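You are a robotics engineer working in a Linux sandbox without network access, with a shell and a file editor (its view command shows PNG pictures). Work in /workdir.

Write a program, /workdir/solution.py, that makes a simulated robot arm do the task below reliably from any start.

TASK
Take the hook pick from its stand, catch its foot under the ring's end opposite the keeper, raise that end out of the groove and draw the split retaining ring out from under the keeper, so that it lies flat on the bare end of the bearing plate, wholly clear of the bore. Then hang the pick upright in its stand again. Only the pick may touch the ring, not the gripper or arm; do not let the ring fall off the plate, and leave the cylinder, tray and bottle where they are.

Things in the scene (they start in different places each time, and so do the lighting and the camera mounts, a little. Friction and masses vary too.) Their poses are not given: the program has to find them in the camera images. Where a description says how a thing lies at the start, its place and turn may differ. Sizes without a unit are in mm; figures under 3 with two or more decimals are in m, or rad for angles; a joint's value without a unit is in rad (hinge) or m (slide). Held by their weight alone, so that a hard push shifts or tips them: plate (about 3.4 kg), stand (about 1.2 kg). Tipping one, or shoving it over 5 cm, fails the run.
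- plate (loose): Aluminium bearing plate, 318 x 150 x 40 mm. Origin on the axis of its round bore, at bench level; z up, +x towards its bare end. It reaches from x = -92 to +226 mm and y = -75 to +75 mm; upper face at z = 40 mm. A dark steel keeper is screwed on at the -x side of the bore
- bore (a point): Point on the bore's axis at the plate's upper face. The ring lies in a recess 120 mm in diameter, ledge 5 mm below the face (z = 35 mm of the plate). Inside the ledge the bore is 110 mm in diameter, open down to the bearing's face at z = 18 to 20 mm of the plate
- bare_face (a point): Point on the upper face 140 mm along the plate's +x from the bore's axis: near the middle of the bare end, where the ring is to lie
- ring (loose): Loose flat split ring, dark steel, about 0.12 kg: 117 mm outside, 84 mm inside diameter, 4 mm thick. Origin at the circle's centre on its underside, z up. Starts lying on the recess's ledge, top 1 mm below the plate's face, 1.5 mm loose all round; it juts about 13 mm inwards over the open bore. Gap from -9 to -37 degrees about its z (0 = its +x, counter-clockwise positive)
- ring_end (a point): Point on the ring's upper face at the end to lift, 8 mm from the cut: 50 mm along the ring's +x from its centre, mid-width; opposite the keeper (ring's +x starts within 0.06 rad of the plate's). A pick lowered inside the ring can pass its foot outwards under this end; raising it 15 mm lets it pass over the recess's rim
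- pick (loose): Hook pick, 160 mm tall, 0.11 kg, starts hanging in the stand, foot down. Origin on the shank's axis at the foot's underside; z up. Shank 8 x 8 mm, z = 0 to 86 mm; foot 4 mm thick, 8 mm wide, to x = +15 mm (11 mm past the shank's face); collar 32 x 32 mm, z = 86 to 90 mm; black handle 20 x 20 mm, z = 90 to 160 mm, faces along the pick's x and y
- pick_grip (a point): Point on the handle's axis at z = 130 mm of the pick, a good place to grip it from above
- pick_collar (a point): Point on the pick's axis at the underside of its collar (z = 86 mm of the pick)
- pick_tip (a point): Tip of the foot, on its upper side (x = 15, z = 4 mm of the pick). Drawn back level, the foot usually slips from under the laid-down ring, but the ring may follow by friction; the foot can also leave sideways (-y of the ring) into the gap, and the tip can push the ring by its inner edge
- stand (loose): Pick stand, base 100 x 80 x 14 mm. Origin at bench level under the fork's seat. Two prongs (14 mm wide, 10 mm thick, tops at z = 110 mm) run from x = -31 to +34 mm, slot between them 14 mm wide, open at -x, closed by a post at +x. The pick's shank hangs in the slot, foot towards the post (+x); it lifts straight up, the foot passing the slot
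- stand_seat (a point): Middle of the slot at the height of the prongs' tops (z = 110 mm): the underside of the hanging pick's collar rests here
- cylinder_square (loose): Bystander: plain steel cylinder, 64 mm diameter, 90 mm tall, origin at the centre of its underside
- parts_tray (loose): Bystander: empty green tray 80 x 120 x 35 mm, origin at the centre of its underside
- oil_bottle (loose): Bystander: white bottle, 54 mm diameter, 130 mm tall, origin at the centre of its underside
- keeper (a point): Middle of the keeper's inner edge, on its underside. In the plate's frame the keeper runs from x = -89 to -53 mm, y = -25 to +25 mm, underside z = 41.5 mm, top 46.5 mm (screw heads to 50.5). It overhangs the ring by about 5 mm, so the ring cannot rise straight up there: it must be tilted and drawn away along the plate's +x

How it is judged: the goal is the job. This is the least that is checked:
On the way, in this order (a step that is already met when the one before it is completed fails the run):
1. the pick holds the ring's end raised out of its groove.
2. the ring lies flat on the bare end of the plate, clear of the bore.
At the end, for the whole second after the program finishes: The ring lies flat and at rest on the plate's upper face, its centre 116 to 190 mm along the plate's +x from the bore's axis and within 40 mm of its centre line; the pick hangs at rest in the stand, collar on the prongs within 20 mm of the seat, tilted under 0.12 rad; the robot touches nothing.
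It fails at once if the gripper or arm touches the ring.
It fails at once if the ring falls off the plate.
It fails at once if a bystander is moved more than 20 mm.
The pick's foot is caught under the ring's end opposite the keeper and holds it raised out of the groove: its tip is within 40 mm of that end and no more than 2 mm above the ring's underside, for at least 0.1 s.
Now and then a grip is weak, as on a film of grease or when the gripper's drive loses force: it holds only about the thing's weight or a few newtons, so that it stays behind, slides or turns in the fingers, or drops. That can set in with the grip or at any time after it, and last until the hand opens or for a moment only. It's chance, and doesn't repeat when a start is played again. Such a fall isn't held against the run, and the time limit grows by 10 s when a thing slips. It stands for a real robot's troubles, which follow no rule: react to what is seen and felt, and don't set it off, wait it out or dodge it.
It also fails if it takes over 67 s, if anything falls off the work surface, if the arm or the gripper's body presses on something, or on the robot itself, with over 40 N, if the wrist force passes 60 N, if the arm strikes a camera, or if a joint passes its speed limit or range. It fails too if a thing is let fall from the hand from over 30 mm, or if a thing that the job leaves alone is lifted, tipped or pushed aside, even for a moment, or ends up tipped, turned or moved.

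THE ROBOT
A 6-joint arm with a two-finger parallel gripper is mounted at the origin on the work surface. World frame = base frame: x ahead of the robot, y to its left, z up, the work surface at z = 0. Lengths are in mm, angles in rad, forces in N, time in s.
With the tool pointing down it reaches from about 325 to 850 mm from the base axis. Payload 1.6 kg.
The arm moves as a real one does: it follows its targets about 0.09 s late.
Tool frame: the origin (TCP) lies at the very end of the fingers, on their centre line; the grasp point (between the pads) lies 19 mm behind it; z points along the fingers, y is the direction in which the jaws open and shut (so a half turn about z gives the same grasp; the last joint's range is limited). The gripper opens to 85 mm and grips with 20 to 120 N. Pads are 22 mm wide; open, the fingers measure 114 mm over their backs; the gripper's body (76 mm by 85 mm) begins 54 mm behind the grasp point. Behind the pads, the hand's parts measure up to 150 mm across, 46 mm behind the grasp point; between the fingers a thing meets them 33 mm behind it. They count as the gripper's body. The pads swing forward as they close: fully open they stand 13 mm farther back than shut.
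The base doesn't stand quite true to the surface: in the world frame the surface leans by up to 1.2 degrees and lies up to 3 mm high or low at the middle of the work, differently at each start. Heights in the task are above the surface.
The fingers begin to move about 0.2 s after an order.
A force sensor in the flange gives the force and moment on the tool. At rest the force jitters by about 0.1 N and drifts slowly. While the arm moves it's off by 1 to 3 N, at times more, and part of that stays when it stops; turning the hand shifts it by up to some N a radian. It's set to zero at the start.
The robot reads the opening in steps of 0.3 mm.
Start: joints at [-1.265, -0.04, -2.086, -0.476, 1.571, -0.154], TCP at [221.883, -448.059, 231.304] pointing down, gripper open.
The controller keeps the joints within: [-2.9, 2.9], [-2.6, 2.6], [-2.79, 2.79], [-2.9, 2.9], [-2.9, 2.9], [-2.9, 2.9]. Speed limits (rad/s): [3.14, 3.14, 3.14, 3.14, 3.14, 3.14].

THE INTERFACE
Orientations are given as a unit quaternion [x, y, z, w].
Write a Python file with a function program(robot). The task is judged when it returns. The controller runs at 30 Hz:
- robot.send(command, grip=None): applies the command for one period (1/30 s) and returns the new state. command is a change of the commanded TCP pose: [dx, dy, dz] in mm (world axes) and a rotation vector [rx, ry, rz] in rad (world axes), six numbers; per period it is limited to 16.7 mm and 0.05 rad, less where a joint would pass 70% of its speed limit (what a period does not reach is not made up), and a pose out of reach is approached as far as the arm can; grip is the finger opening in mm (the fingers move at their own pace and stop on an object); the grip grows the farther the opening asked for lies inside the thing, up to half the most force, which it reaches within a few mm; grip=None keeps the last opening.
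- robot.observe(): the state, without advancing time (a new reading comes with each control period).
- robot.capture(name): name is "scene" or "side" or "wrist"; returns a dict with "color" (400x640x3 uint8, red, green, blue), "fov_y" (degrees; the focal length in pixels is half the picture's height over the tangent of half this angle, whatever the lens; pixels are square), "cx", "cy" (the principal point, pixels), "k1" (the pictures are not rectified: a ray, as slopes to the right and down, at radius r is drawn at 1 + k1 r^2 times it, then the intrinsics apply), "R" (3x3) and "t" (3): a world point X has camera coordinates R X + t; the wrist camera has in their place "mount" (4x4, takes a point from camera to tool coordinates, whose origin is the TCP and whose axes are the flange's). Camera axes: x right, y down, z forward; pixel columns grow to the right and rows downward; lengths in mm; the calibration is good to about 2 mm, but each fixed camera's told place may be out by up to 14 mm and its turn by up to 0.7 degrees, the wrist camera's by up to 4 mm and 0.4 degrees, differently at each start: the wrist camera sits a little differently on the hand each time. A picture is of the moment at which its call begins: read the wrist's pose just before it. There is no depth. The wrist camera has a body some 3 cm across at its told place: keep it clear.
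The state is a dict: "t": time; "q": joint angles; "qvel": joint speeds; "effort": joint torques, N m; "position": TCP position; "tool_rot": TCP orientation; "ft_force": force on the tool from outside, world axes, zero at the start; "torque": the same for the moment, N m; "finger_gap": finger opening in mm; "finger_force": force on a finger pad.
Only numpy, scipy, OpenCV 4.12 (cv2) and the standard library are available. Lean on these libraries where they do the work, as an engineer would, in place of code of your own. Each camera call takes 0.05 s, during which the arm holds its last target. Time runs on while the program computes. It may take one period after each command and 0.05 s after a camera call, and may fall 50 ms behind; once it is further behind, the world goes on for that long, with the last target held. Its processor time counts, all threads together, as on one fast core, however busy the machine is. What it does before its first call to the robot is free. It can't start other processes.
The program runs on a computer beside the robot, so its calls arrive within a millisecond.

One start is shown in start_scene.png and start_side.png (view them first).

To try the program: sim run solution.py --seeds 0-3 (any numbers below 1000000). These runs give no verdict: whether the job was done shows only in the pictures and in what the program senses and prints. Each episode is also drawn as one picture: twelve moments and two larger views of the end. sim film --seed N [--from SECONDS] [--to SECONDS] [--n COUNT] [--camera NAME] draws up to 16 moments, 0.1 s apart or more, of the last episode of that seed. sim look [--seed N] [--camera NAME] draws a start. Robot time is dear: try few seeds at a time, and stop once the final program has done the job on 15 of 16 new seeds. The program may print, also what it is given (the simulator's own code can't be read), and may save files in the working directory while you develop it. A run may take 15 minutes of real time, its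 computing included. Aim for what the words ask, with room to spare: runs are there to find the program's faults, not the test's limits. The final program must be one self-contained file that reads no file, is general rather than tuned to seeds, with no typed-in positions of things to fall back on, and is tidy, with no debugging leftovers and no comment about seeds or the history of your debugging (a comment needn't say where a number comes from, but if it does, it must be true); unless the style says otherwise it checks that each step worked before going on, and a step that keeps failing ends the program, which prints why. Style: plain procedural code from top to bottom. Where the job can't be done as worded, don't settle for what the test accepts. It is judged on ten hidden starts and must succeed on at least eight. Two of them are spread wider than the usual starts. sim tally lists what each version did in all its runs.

View /workdir/start_scene.png

View /workdir/start_side.png

```bash
cd /workdir; ls -la; sim --help; sim run --help; sim look --help; sim film --help; nproc; python3 -V
```

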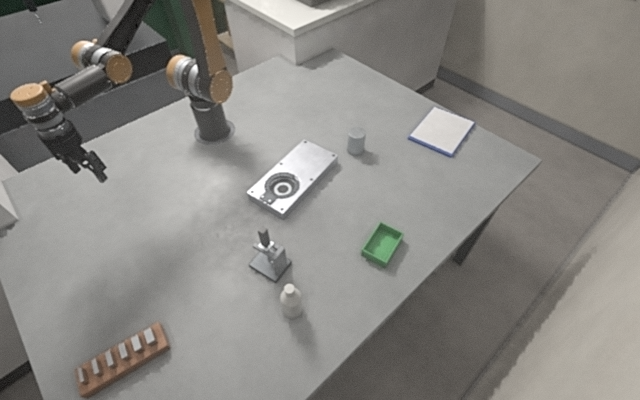

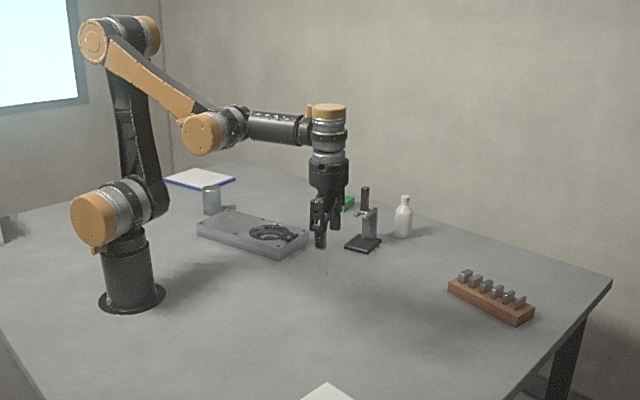

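```text
total 676
drwxr-xr-x  3 agent agent   4096 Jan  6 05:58 .
drwxr-xr-x 23 root  root    4096 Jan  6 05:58 ..
drwxr-xr-x  2 agent agent   4096 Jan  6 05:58 pics
-rw-r--r--  1 agent agent 335645 Jan  1  1970 start_scene.png
-rw-r--r--  1 agent agent 343574 Jan  1  1970 start_side.png
usage: sim [-h] {run,look,film,tally} ...

positional arguments:
  {run,look,film,tally}

options:
  -h, --help            show this help message and exit
usage: sim run [-h] [--seeds SEEDS] [--film] program

positional arguments:
  program

options:
  -h, --help     show this help message and exit
  --seeds SEEDS
  --film
usage: sim look [-h] [--seed SEED] [--camera CAMERA]

options:
  -h, --help       show this help message and exit
  --seed SEED
  --camera CAMERA
usage: sim film [-h] [--seed SEED] [--from START] [--to STOP] [--n N]
                [--camera CAMERA]

options:
  -h, --help       show this help message and exit
  --seed SEED
  --from START
  --to STOP
  --n N
  --camera CAMERA
4
Python 3.13.15
```

```bash
cd /workdir; for s in 0 1 2 3 4 5 6 7; do sim look --seed $s --camera scene; done; sim look --seed 0 --camera wrist; sim look --seed 1; ls pics; sim tally
```

```text
picture: /workdir/pics/look_1.png
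picture: /workdir/pics/look_2.png
picture: /workdir/pics/look_3.png
picture: /workdir/pics/look_4.png
picture: /workdir/pics/look_5.png
picture: /workdir/pics/look_6.png
picture: /workdir/pics/look_7.png
picture: /workdir/pics/look_8.png
picture: /workdir/pics/look_9.png
picture: /workdir/pics/look_10.png
look_1.png
look_10.png
look_2.png
look_3.png
look_4.png
look_5.png
look_6.png
look_7.png
look_8.png
look_9.png
no runs yet
```

```bash
cd /workdir; cat > mont.py <<'E'
import sys,cv2,numpy as np
out=sys.argv[1]; n=int(sys.argv[2]); ims=[cv2.imread(f) for f in sys.argv[3:]]
h,w=ims[0].shape[:2]; ims=[cv2.resize(i,(w,h)) for i in ims]
while len(ims)%n: ims.append(ims[0]*0)
cv2.imwrite(out,np.vstack([np.hstack(ims[i:i+n]) for i in range(0,len(ims),n)]))
E
python3 mont.py m.png 3 pics/look_{1,2,3,4,5,6,7,8,9}.png; python3 -c "
import cv2;print(cv2.imread('pics/look_1.png').shape,cv2.imread('pics/look_10.png').shape)"; pip list 2>/dev/null
```

View /workdir/m.png

```text
(400, 640, 3) (400, 640, 3)
```

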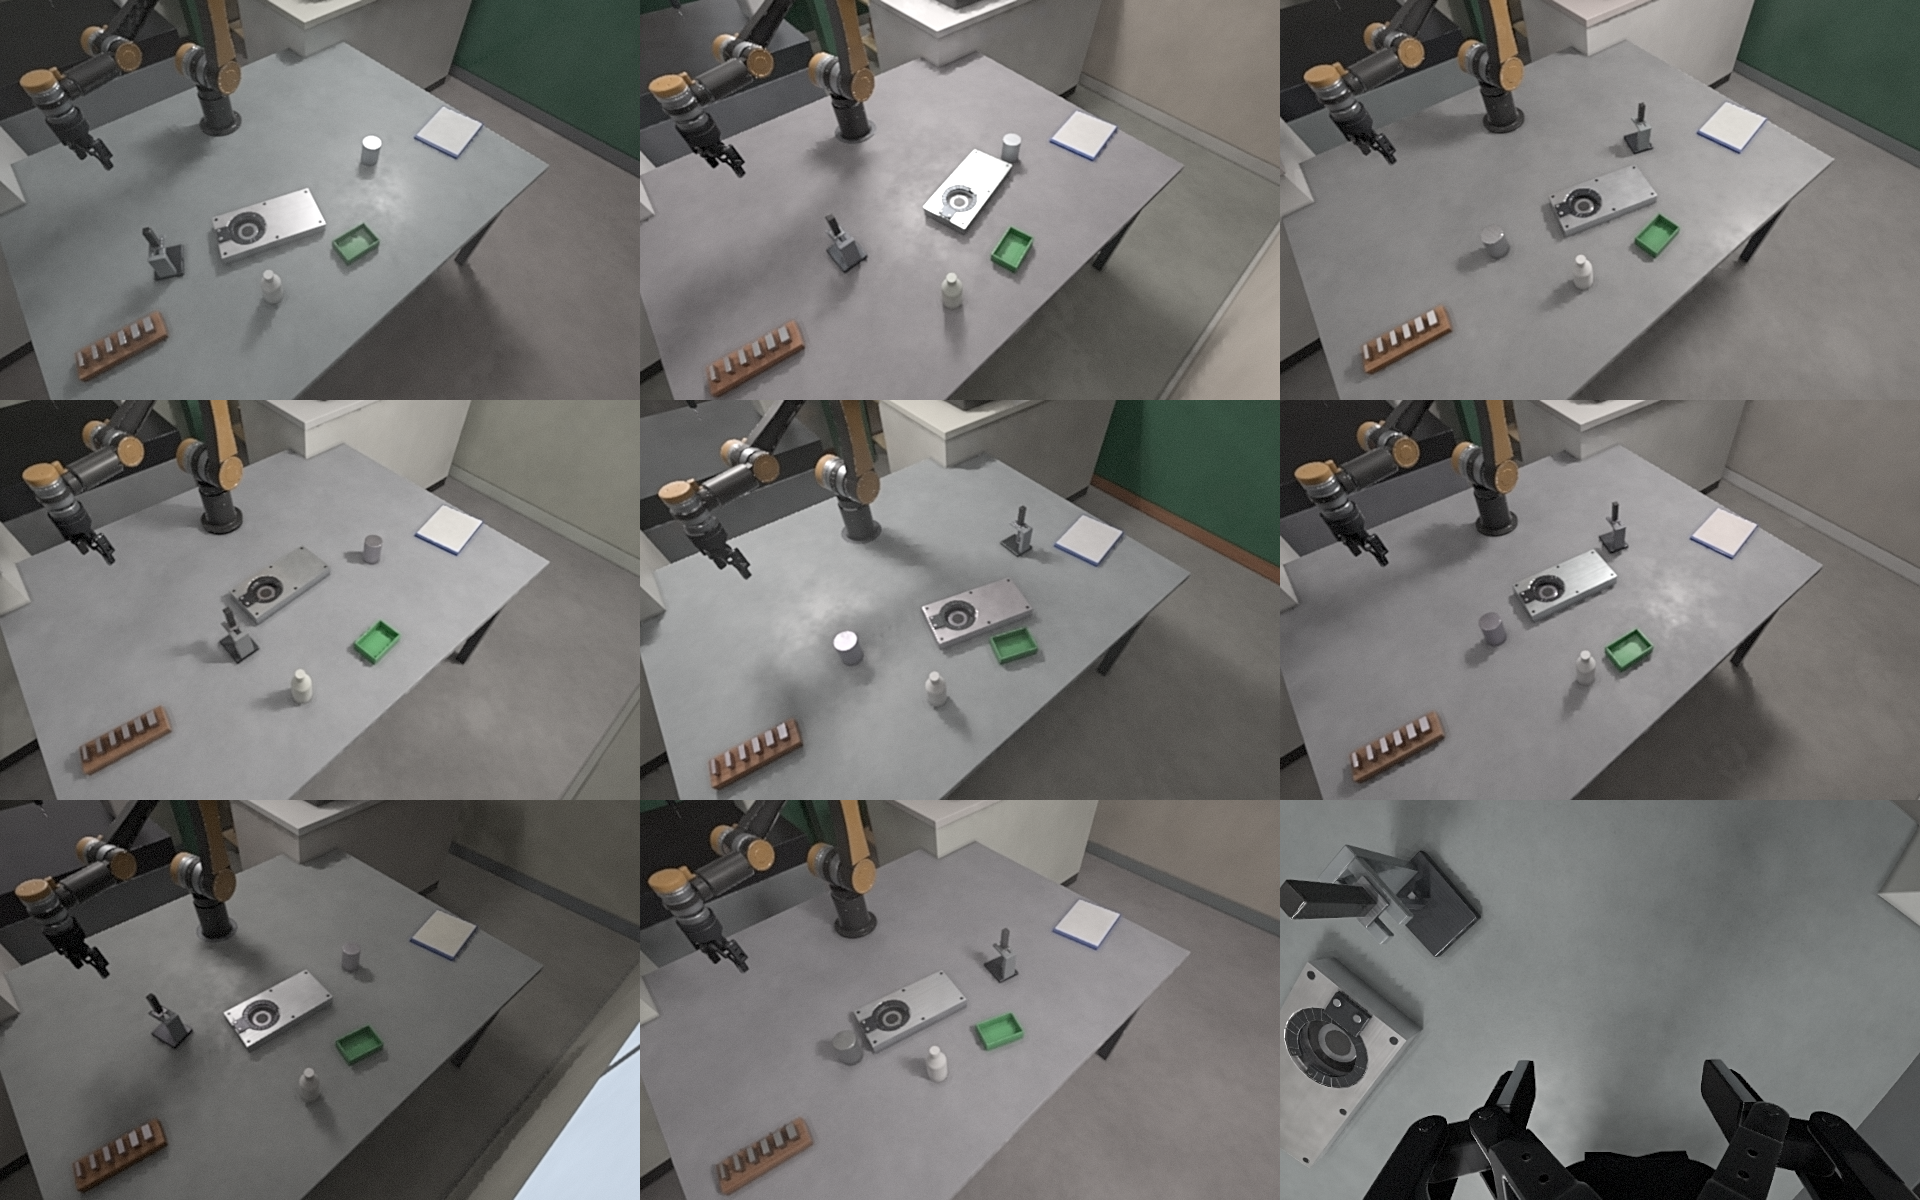

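```bash
cd /workdir; mkdir -p d; cat > e0.py <<'E'
import numpy as np, pickle, time
from scipy.spatial.transform import Rotation as Rot
def program(robot):
    np.set_printoptions(precision=3,suppress=True)
    s=robot.observe(); print(s)
    for n in ("scene","side","wrist"):
        c=robot.capture(n); print(n,{k:v for k,v in c.items() if k!='color'})
    print(Rot.from_quat(s['tool_rot']).as_matrix())
E
sim run e0.py --seeds 0
```

```text
seed 0: ran (1.45 s)
  peaks (forces smoothed over 0.04 s; joint_speed as a share of its limit): {'wrist_N': 0.01, 'joint_speed': 0.0}
  printed:
    {'t': 0.0, 'q': array([-1.264, -0.04 , -2.089, -0.473,  1.572, -0.154]), 'qvel': array([ 0.   , -0.   , -0.002, -0.   , -0.001,  0.   ]), 'effort': array([ -0.095, -19.637,  16.617,  -4.286,  -0.002,   0.002]), 'position': array([ 222.299, -446.359,  229.63 ]), 'tool_rot': array([ 0.85 , -0.527, -0.001, -0.002]), 'ft_force': array([0., 0., 0.]), 'torque': array([-0., -0.,  0.]), 'finger_force': 0.0, 'finger_gap': 85.425}
    scene {'fov_y': 59.15465763633727, 'cx': 319.1673771002559, 'cy': 197.6256523629643, 'k1': 0.006930459206106893, 'R': array([[ 0.643,  0.766,  0.012],
           [ 0.602, -0.496, -0.626],
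           [-0.473,  0.409, -0.78 ]]), 't': array([-396.834, -283.018, 1431.734])}
    side {'fov_y': 42.39510214849662, 'cx': 307.40891887996963, 'cy': 197.93288169931847, 'k1': -0.07655399251260232, 'R': array([[ 0.716, -0.698, -0.005],
           [-0.233, -0.231, -0.945],
           [ 0.658,  0.677, -0.328]]), 't': array([-443.031,  241.769, 1231.351])}
    wrist {'fov_y': 69.5259064385196, 'cx': 315.7129583779867, 'cy': 202.62250139711048, 'k1': -0.05360105182997801, 'mount': array([[  -0.   ,   -0.954,   -0.301,   78.818],
           [   1.   ,   -0.   ,   -0.   ,  -10.304],
           [   0.   ,   -0.301,    0.954, -142.706],
           [   0.   ,    0.   ,    0.   ,    1.   ]])}
    [[ 0.445 -0.896  0.   ]
     [-0.896 -0.445  0.005]
     [-0.004 -0.002 -1.   ]]
1 run
```

```bash
cd /workdir; cat > e1.py <<'E'
import numpy as np, pickle, time, os
from scipy.spatial.transform import Rotation as Rot
def down(yaw): return Rot.from_euler('z',yaw)*Rot.from_euler('x',np.pi)
def program(robot):
    np.set_printoptions(precision=3,suppress=True)
    s=robot.observe(); D=[]
    def cap(n):
        s=robot.observe(); c=robot.capture(n); c['s']=s; c['name']=n; D.append(c)
    for n in ("scene","side","wrist"): cap(n)
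    cur=[s['position'].copy(),Rot.from_quat(s['tool_rot'])]
    def move(p,R,T):
        p=np.array(p,float);n=int(T*30); dp=p-cur[0]; dr=(R*cur[1].inv()).as_rotvec()
        u=np.linspace(0,1,n+1); w=np.diff(u**3*(10-15*u+6*u*u))
        for k in w: s=robot.send(np.r_[dp*k,dr*k])
        cur[:]=p,R
        for i in range(9):
            s=robot.send(np.zeros(6))
            if i%4==0: print(i,s['position']-p,(Rot.from_quat(s['tool_rot'])*R.inv()).as_rotvec()*1000,s['ft_force'])
        print(s['t'],s['q'])
    move([580,-150,370],down(0),2.2); cap('wrist')
    move([580,150,370],down(0),1.5); cap('wrist')
    k=0
    while os.path.exists(f'd/o{k}.pkl'): k+=1
    tag=int(abs(D[0]['t'][0])*1000); print('tag',tag)
    pickle.dump(D,open(f'd/o_{tag}.pkl','wb'))
E
sim run e1.py --seeds 0-5; ls d
```

```text
seed 0: ran (5.85 s)
  peaks (forces smoothed over 0.04 s; joint_speed as a share of its limit): {'wrist_N': 0.98, 'joint_speed': 0.26}
  printed:
    0 [-0.629 -1.09   1.958] [-1.455 -5.275 -1.116] [-6.932 -2.525 -1.053]
    4 [-0.438 -1.28   1.814] [-1.763 -4.76  -0.812] [-6.85  -2.544 -0.742]
    8 [-0.408 -1.374  1.719] [-1.944 -4.508 -0.8  ] [-6.437 -2.432 -0.832]
    2.65 [-0.384  0.127 -1.488 -0.049  1.571 -0.383]
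    0 [-0.831 -1.496  1.741] [-1.408 -4.513 -0.354] [-6.069 -2.66  -0.333]
    4 [-0.588 -1.486  1.716] [-1.818 -4.446 -1.115] [-6.349 -2.594 -0.755]
    8 [-0.514 -1.525  1.667] [-2.002 -4.357 -1.153] [-6.148 -2.711 -0.468]
    4.5 [ 0.123  0.125 -1.49  -0.048  1.568  0.125]
    tag 396834
seed 1: ran (5.85 s)
  peaks (forces smoothed over 0.04 s; joint_speed as a share of its limit): {'wrist_N': 1.54, 'joint_speed': 0.26}
  printed:
    0 [0.938 0.621 0.927] [ 2.522 -3.918  1.35 ] [ 1.592  4.7   -0.332]
    4 [1.014 0.133 0.693] [ 2.085 -3.159  1.187] [ 0.948  4.655 -0.169]
    8 [ 0.894 -0.519  0.601] [ 1.825 -2.889  0.239] [1.275 5.081 0.085]
    2.65 [-0.383  0.132 -1.485 -0.047  1.574 -0.383]
    0 [0.613 0.293 0.588] [ 2.668 -2.751  2.132] [ 1.82   3.644 -0.09 ]
    4 [0.86  0.226 0.539] [ 2.081 -2.658  1.373] [ 1.347  4.02  -0.024]
    8 [0.927 0.162 0.506] [ 1.765 -2.594  1.353] [1.483 4.222 0.201]
    4.5 [ 0.124  0.131 -1.486 -0.049  1.572  0.123]
    tag 418284
seed 2: ran (5.85 s)
  peaks (forces smoothed over 0.04 s; joint_speed as a share of its limit): {'wrist_N': 1.22, 'joint_speed': 0.26}
  printed:
    0 [-0.565 -1.082  1.974] [-0.996 -5.395 -1.118] [-0.579  1.235 -0.039]
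    4 [-0.388 -1.289  1.812] [-1.312 -4.829 -0.839] [-0.595  1.116 -0.51 ]
    8 [-0.335 -1.362  1.748] [-1.518 -4.647 -0.79 ] [-0.282  1.327 -0.303]
    2.65 [-0.384  0.127 -1.488 -0.049  1.571 -0.383]
    0 [-0.749 -1.498  1.774] [-1.017 -4.655 -0.381] [-0.857  1.271  0.573]
    4 [-0.511 -1.475  1.746] [-1.411 -4.589 -1.112] [0.164 0.862 0.273]
    8 [-0.439 -1.52   1.71 ] [-1.622 -4.504 -1.114] [0.299 1.629 0.568]
    4.5 [ 0.123  0.126 -1.49  -0.049  1.569  0.124]
    tag 393473
seed 3: ran (5.85 s)
  peaks (forces smoothed over 0.04 s; joint_speed as a share of its limit): {'wrist_N': 1.36, 'joint_speed': 0.26}
  printed:
    0 [-0.964 -0.415  0.909] [-1.695 -3.068 -1.212] [-2.021 -0.014 -0.746]
    4 [-0.786 -0.571  0.693] [-1.857 -2.477 -0.917] [-1.873 -0.669 -0.973]
    8 [-0.749 -0.637  0.583] [-1.969 -2.234 -0.884] [-1.75  -0.203 -1.011]
    2.65 [-0.382  0.127 -1.49  -0.049  1.57  -0.381]
    0 [-1.173 -0.656  0.576] [-1.239 -2.187 -0.356] [-1.442 -0.144 -0.281]
    4 [-0.921 -0.721  0.551] [-1.678 -2.137 -1.217] [-1.747 -0.464 -0.43 ]
    8 [-0.827 -0.816  0.545] [-1.877 -2.128 -1.322] [-2.094 -0.521 -0.353]
    4.5 [ 0.124  0.126 -1.49  -0.048  1.569  0.126]
    tag 390311
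seed 4: ran (5.85 s)
  peaks (forces smoothed over 0.04 s; joint_speed as a share of its limit): {'wrist_N': 0.88, 'joint_speed': 0.25}
  printed:
    0 [ 1.163 -0.253  2.791] [ 2.009 -7.667  1.274] [ 2.976 -1.242  0.312]
    4 [ 1.222 -0.895  2.686] [ 1.488 -7.129  0.886] [ 2.843 -0.66   0.085]
    8 [ 0.922 -2.169  2.61 ] [ 0.215 -6.489 -0.716] [ 2.976 -0.956  0.665]
    2.65 [-0.385  0.13  -1.483 -0.048  1.573 -0.384]
    0 [ 0.88  -0.592  2.659] [ 1.99  -6.849  2.133] [ 3.779 -1.552  0.097]
    4 [ 1.132 -0.651  2.619] [ 1.387 -6.788  1.368] [ 3.695 -2.067 -0.066]
    8 [ 1.201 -0.722  2.584] [ 1.09  -6.709  1.315] [ 3.617 -1.668 -0.258]
    4.5 [ 0.123  0.129 -1.485 -0.05   1.571  0.122]
    tag 388458
seed 5: ran (5.85 s)
  peaks (forces smoothed over 0.04 s; joint_speed as a share of its limit): {'wrist_N': 1.08, 'joint_speed': 0.26}
  printed:
    0 [-0.843 -0.3    0.89 ] [-1.081 -3.174 -1.19 ] [-1.703 -2.665  0.217]
    4 [-0.677 -0.464  0.689] [-1.341 -2.568 -0.851] [-1.807 -2.566  0.656]
    8 [-0.644 -0.535  0.573] [-1.482 -2.285 -0.783] [-1.853 -2.954  0.66 ]
    2.65 [-0.382  0.127 -1.49  -0.049  1.57  -0.382]
    0 [-1.061 -0.677  0.563] [-0.892 -2.268 -0.46 ] [-1.797 -2.728 -0.022]
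    4 [-0.822 -0.663  0.544] [-1.329 -2.223 -1.172] [-1.468 -2.793 -0.098]
    8 [-0.753 -0.675  0.518] [-1.503 -2.163 -1.135] [-1.369 -2.704  0.028]
    4.5 [ 0.125  0.127 -1.49  -0.048  1.569  0.126]
    tag 402082
seed 0 drawn, picture: /workdir/pics/film_7_0.png
seed 1 drawn, picture: /workdir/pics/film_7_1.png
seed 2 drawn, picture: /workdir/pics/film_7_2.png
seed 3 drawn, picture: /workdir/pics/film_7_3.png
seed 4 drawn, picture: /workdir/pics/film_7_4.png
seed 5 drawn, picture: /workdir/pics/film_7_5.png
6 run
o_388458.pkl
o_390311.pkl
o_393473.pkl
o_396834.pkl
o_402082.pkl
o_418284.pkl
```

```bash
cd /workdir; i=0; for t in 396834 418284 393473 390311 388458 402082; do mv d/o_$t.pkl d/o$i.pkl; i=$((i+1)); done
python3 -c "
import pickle,cv2,numpy as np
rows=[]
for i in range(6):
    D=pickle.load(open(f'd/o{i}.pkl','rb'))
    rows.append(np.hstack([D[3]['color'],D[4]['color']])[:,:,::-1])
cv2.imwrite('m.png',np.vstack(rows[:3]));cv2.imwrite('m2.png',np.vstack(rows[3:]))
"
```

View /workdir/m.png

View /workdir/m2.png

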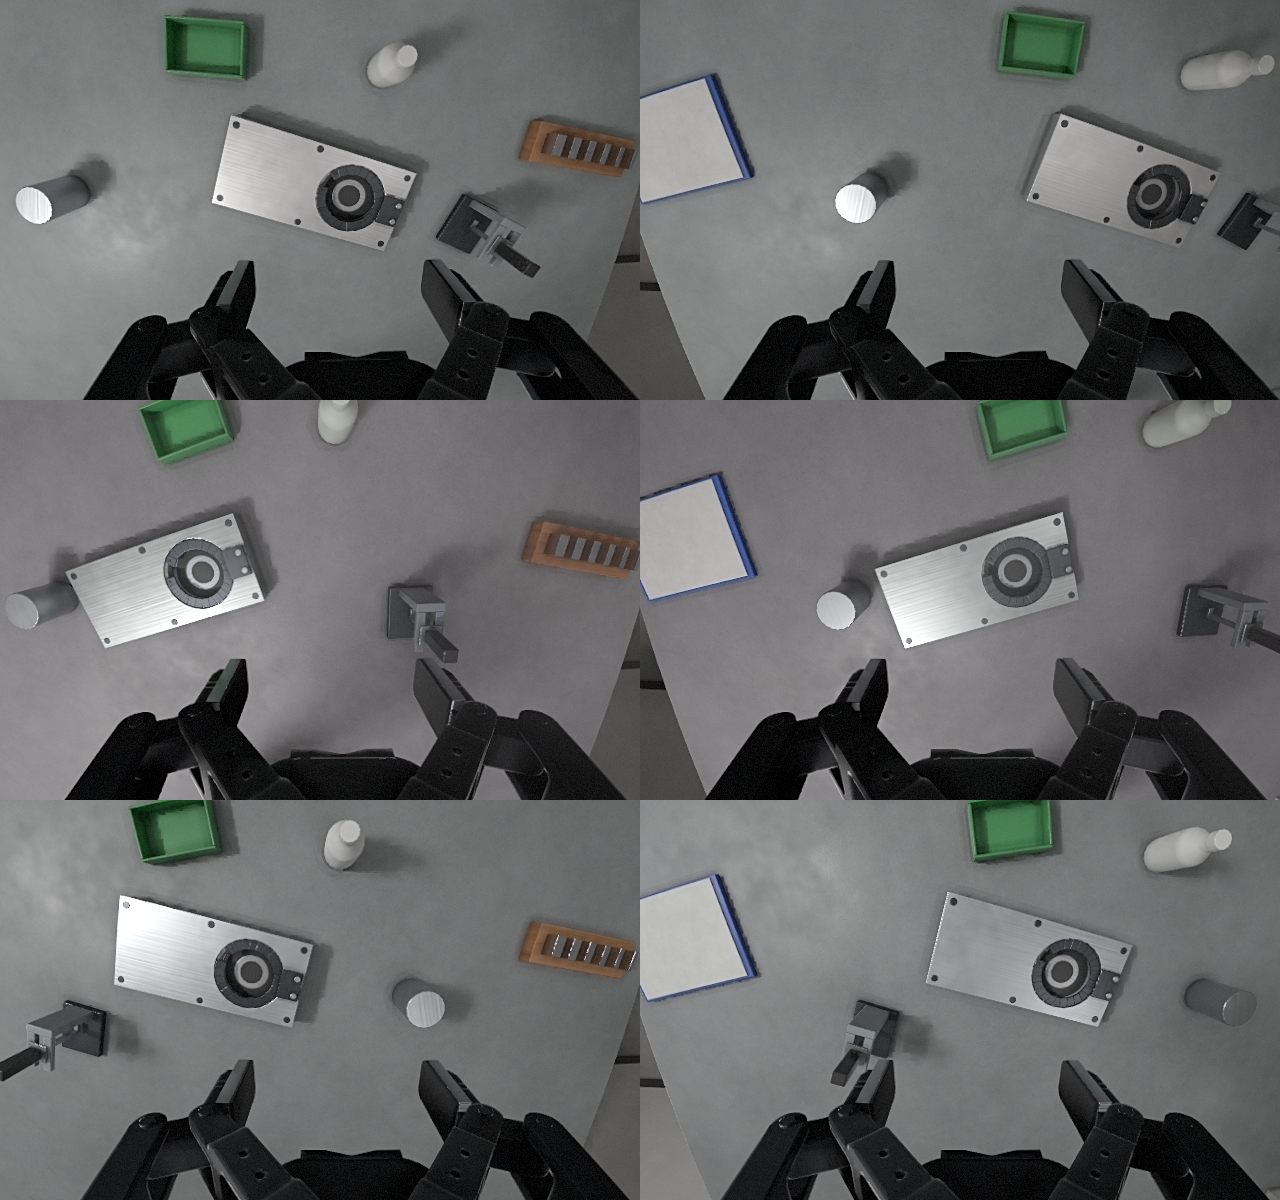

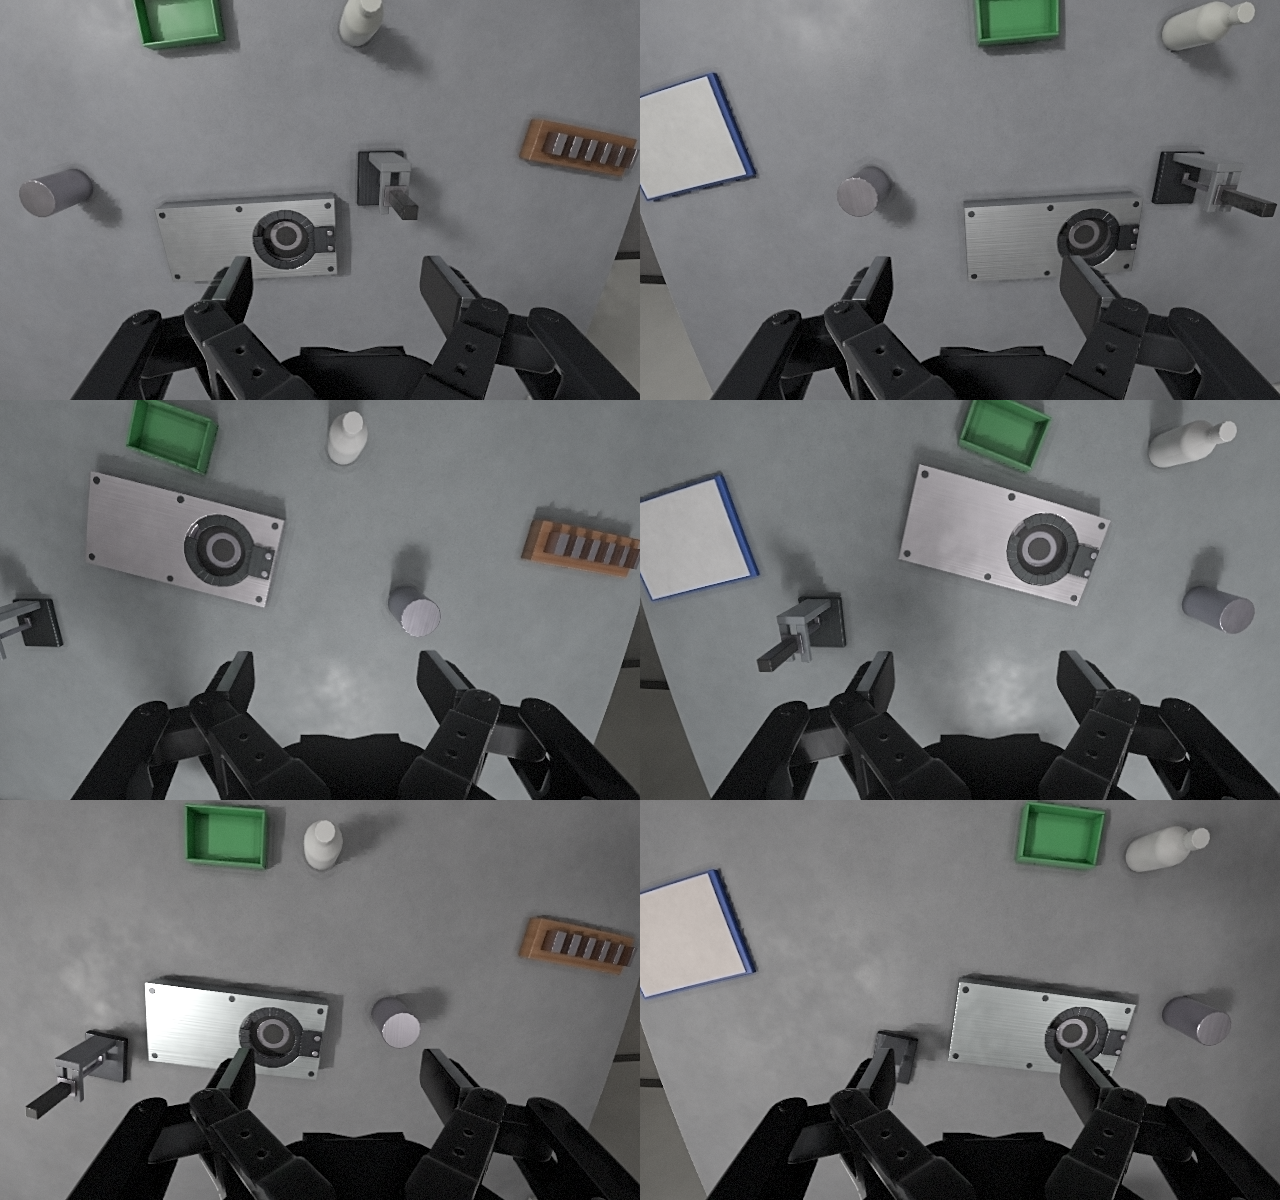

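```bash
cd /workdir; cat > v0.py <<'E'
import numpy as np, cv2, pickle, time
from scipy.spatial.transform import Rotation as Rot
def frame(p,R):
    T=np.eye(4);T[:3,:3]=R;T[:3,3]=p;return T
def mkview(c):
    s=c['s']; hand=frame(s['position'],Rot.from_quat(s['tool_rot']).as_matrix())
    g=cv2.cvtColor(c['color'],cv2.COLOR_RGB2GRAY).astype(np.float32)
    v=dict(color=c['color'],img=np.log(g+20),f=200/np.tan(np.radians(c['fov_y'])/2),c=np.array([c['cx'],c['cy']]),k1=c['k1'],hand=hand)
    v['cam']=hand@c['mount'] if 'mount' in c else np.linalg.inv(frame(c['t'],c['R']))
    m=np.ones((400,640),np.uint8)
    if 'mount' in c:
        cv2.fillPoly(m,[np.array([(60,400),(120,300),(185,285),(220,240),(268,240),(268,325),(405,325),(405,240),(450,240),(500,285),(565,300),(640,370),(640,400)])],0)
    v['free']=m
    return v
def project(v,P):
    X=(P-v['cam'][:3,3])@v['cam'][:3,:3]; s=X[...,:2]/np.maximum(X[...,2:],1)
    r2=np.minimum((s*s).sum(-1,keepdims=True),3)
    return v['c']+v['f']*s*(1+v['k1']*r2)
def rect(x0,x1,y0,y1): return np.array([(x0,y0),(x1,y0),(x1,y1),(x0,y1),(x0,y0)],float)
def circ(r,n=48): a=np.linspace(0,2*np.pi,n+1);return r*np.c_[np.cos(a),np.sin(a)]
def samples(poly,step):
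    P=[];T=[]
    for a,b in zip(poly[:-1],poly[1:]):
        L=np.linalg.norm(b-a);n=max(1,round(L/step))
        P+= [a+(b-a)*(i+.5)/n for i in range(n)];T+=[(b-a)/L]*n
    return np.array(P),np.array(T)
def search(views,layers,cell,x0=150,x1=900,y0=-650,y1=650,nyaw=72):
    gx,gy=np.meshgrid(np.arange(x0,x1,cell),np.arange(y0,y1,cell))
    fields=[]
    for z,_ in layers:
        F=np.zeros(gx.shape+(2,),np.float32);W=np.zeros(gx.shape,np.float32)
        for v in views:
            uv=project(v,np.dstack([gx,gy,gx*0+z])).astype(np.float32)
            im=cv2.remap(cv2.GaussianBlur(v['img'],(0,0),.8),uv,None,cv2.INTER_LINEAR)
            ok=cv2.erode(cv2.remap(v['free'],uv,None,cv2.INTER_NEAREST),np.ones((3,3)))
            a,b=cv2.Sobel(im,-1,1,0)/8,cv2.Sobel(im,-1,0,1)/8
            F+=np.dstack([a*a-b*b,2*a*b])*(ok/(a*a+b*b+.04**2))[...,None];W+=ok
        fields.append(cv2.GaussianBlur(F/np.maximum(W,1.5)[...,None],(0,0),.8))
    sm=[[np.vstack(k) for k in zip(*[samples(p,cell) for p in polys])] for _,polys in layers]
    h=int(max(np.linalg.norm(P,axis=1).max() for P,_ in sm)/cell)+2;N=sum(len(P) for P,_ in sm)
    S=[]
    for yaw in np.arange(nyaw)*2*np.pi/nyaw:
        R=Rot.from_euler('z',yaw).as_matrix()[:2,:2];s=0
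        for F,(P,T) in zip(fields,sm):
            K=np.zeros((2,2*h+1,2*h+1),np.float32);ij=np.round(P@R.T/cell).astype(int)+h;t=T@R.T
            np.add.at(K[0],(ij[:,1],ij[:,0]),t[:,1]**2-t[:,0]**2);np.add.at(K[1],(ij[:,1],ij[:,0]),-2*t[:,0]*t[:,1])
            s=s+sum(cv2.filter2D(F[...,k],-1,K[k],borderType=cv2.BORDER_CONSTANT) for k in (0,1))
        S.append(s/N)
    S=np.array(S);out=[]
    for _ in range(3):
        k,i,j=np.unravel_index(S.argmax(),S.shape);out.append((gx[i,j],gy[i,j],k*360/nyaw,round(float(S.max()),3)))
        S[:,max(i-8,0):i+9,max(j-8,0):j+9]=-1
    return np.array(out)
PL=[(40,[rect(-92,226,-75,75),circ(60),circ(42),rect(-89,-53,-25,25)])]
ST=[(14,[rect(-50,50,-40,40)]),(110,[rect(-31,34,7,21),rect(-31,34,-21,-7)]),(184,[rect(-10,10,-10,10)])]
if __name__=='__main__':
  np.set_printoptions(suppress=True,precision=3)
  for i in range(6):
    D=pickle.load(open(f'd/o{i}.pkl','rb'));V=[mkview(c) for c in D[3:]]
    t=time.process_time();print(i,search(V,PL,5).tolist(),time.process_time()-t)
    t=time.process_time();print(i,search(V,ST,4,nyaw=36).tolist(),time.process_time()-t)
E
python3 v0.py
python3 -c "
import pickle,cv2,numpy as np
L=lambda i,k:pickle.load(open(f'd/o{i}.pkl','rb'))[k]['color'][:,:,::-1]
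cr=[L(0,2)[20:220,0:220],L(1,3)[130:330,330:550],L(5,3)[170:370,0:220],L(3,4)[90:290,420:640],L(4,4)[130:330,60:280],L(0,1)[130:330,260:480]]
cr=[cv2.resize(c,None,fx=3,fy=3,interpolation=cv2.INTER_CUBIC) for c in cr]
cv2.imwrite('m.png',np.vstack([np.hstack(cr[:3]),np.hstack(cr[3:])]))
"
```

View /workdir/m.png

```text
0 [[520.0, -200.0, 75.0, 0.568], [555.0, -70.0, 255.0, 0.297], [570.0, -25.0, 255.0, 0.24]] 0.8079102470000001
0 [[774.0, 14.0, 80.0, 0.326], [462.0, -426.0, 330.0, 0.272], [514.0, -278.0, 170.0, 0.237]] 1.292554628
1 [[560.0, 60.0, 105.0, 0.612], [525.0, 190.0, 285.0, 0.333], [505.0, 235.0, 290.0, 0.229]] 0.7464643980000005
1 [[494.0, -314.0, 10.0, 0.237], [566.0, 70.0, 20.0, 0.204], [630.0, 46.0, 290.0, 0.181]] 1.2921435719999996
2 [[560.0, -30.0, 75.0, 0.612], [595.0, 100.0, 255.0, 0.335], [605.0, 145.0, 255.0, 0.25]] 0.8001596270000002
2 [[782.0, 58.0, 100.0, 0.266], [450.0, 310.0, 160.0, 0.25], [570.0, -18.0, 0.0, 0.237]] 1.3949149800000002
3 [[440.0, -85.0, 95.0, 0.43], [445.0, 50.0, 270.0, 0.232], [445.0, 95.0, 270.0, 0.173]] 0.796249939
3 [[546.0, -250.0, 180.0, 0.301], [430.0, -90.0, 280.0, 0.207], [546.0, -62.0, 270.0, 0.177]] 1.2733983230000003
4 [[600.0, 15.0, 75.0, 0.61], [635.0, 145.0, 255.0, 0.324], [650.0, 195.0, 255.0, 0.242]] 0.7759798199999999
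4 [[466.0, 410.0, 0.0, 0.292], [610.0, 10.0, 10.0, 0.237], [630.0, -550.0, 180.0, 0.212]] 1.2552202399999999
5 [[440.0, -60.0, 80.0, 0.431], [475.0, 70.0, 265.0, 0.272], [770.0, -20.0, 170.0, 0.198]] 0.8616773379999998
5 [[778.0, -10.0, 270.0, 0.254], [386.0, 278.0, 350.0, 0.245], [554.0, -58.0, 260.0, 0.187]] 1.311673904000001
```

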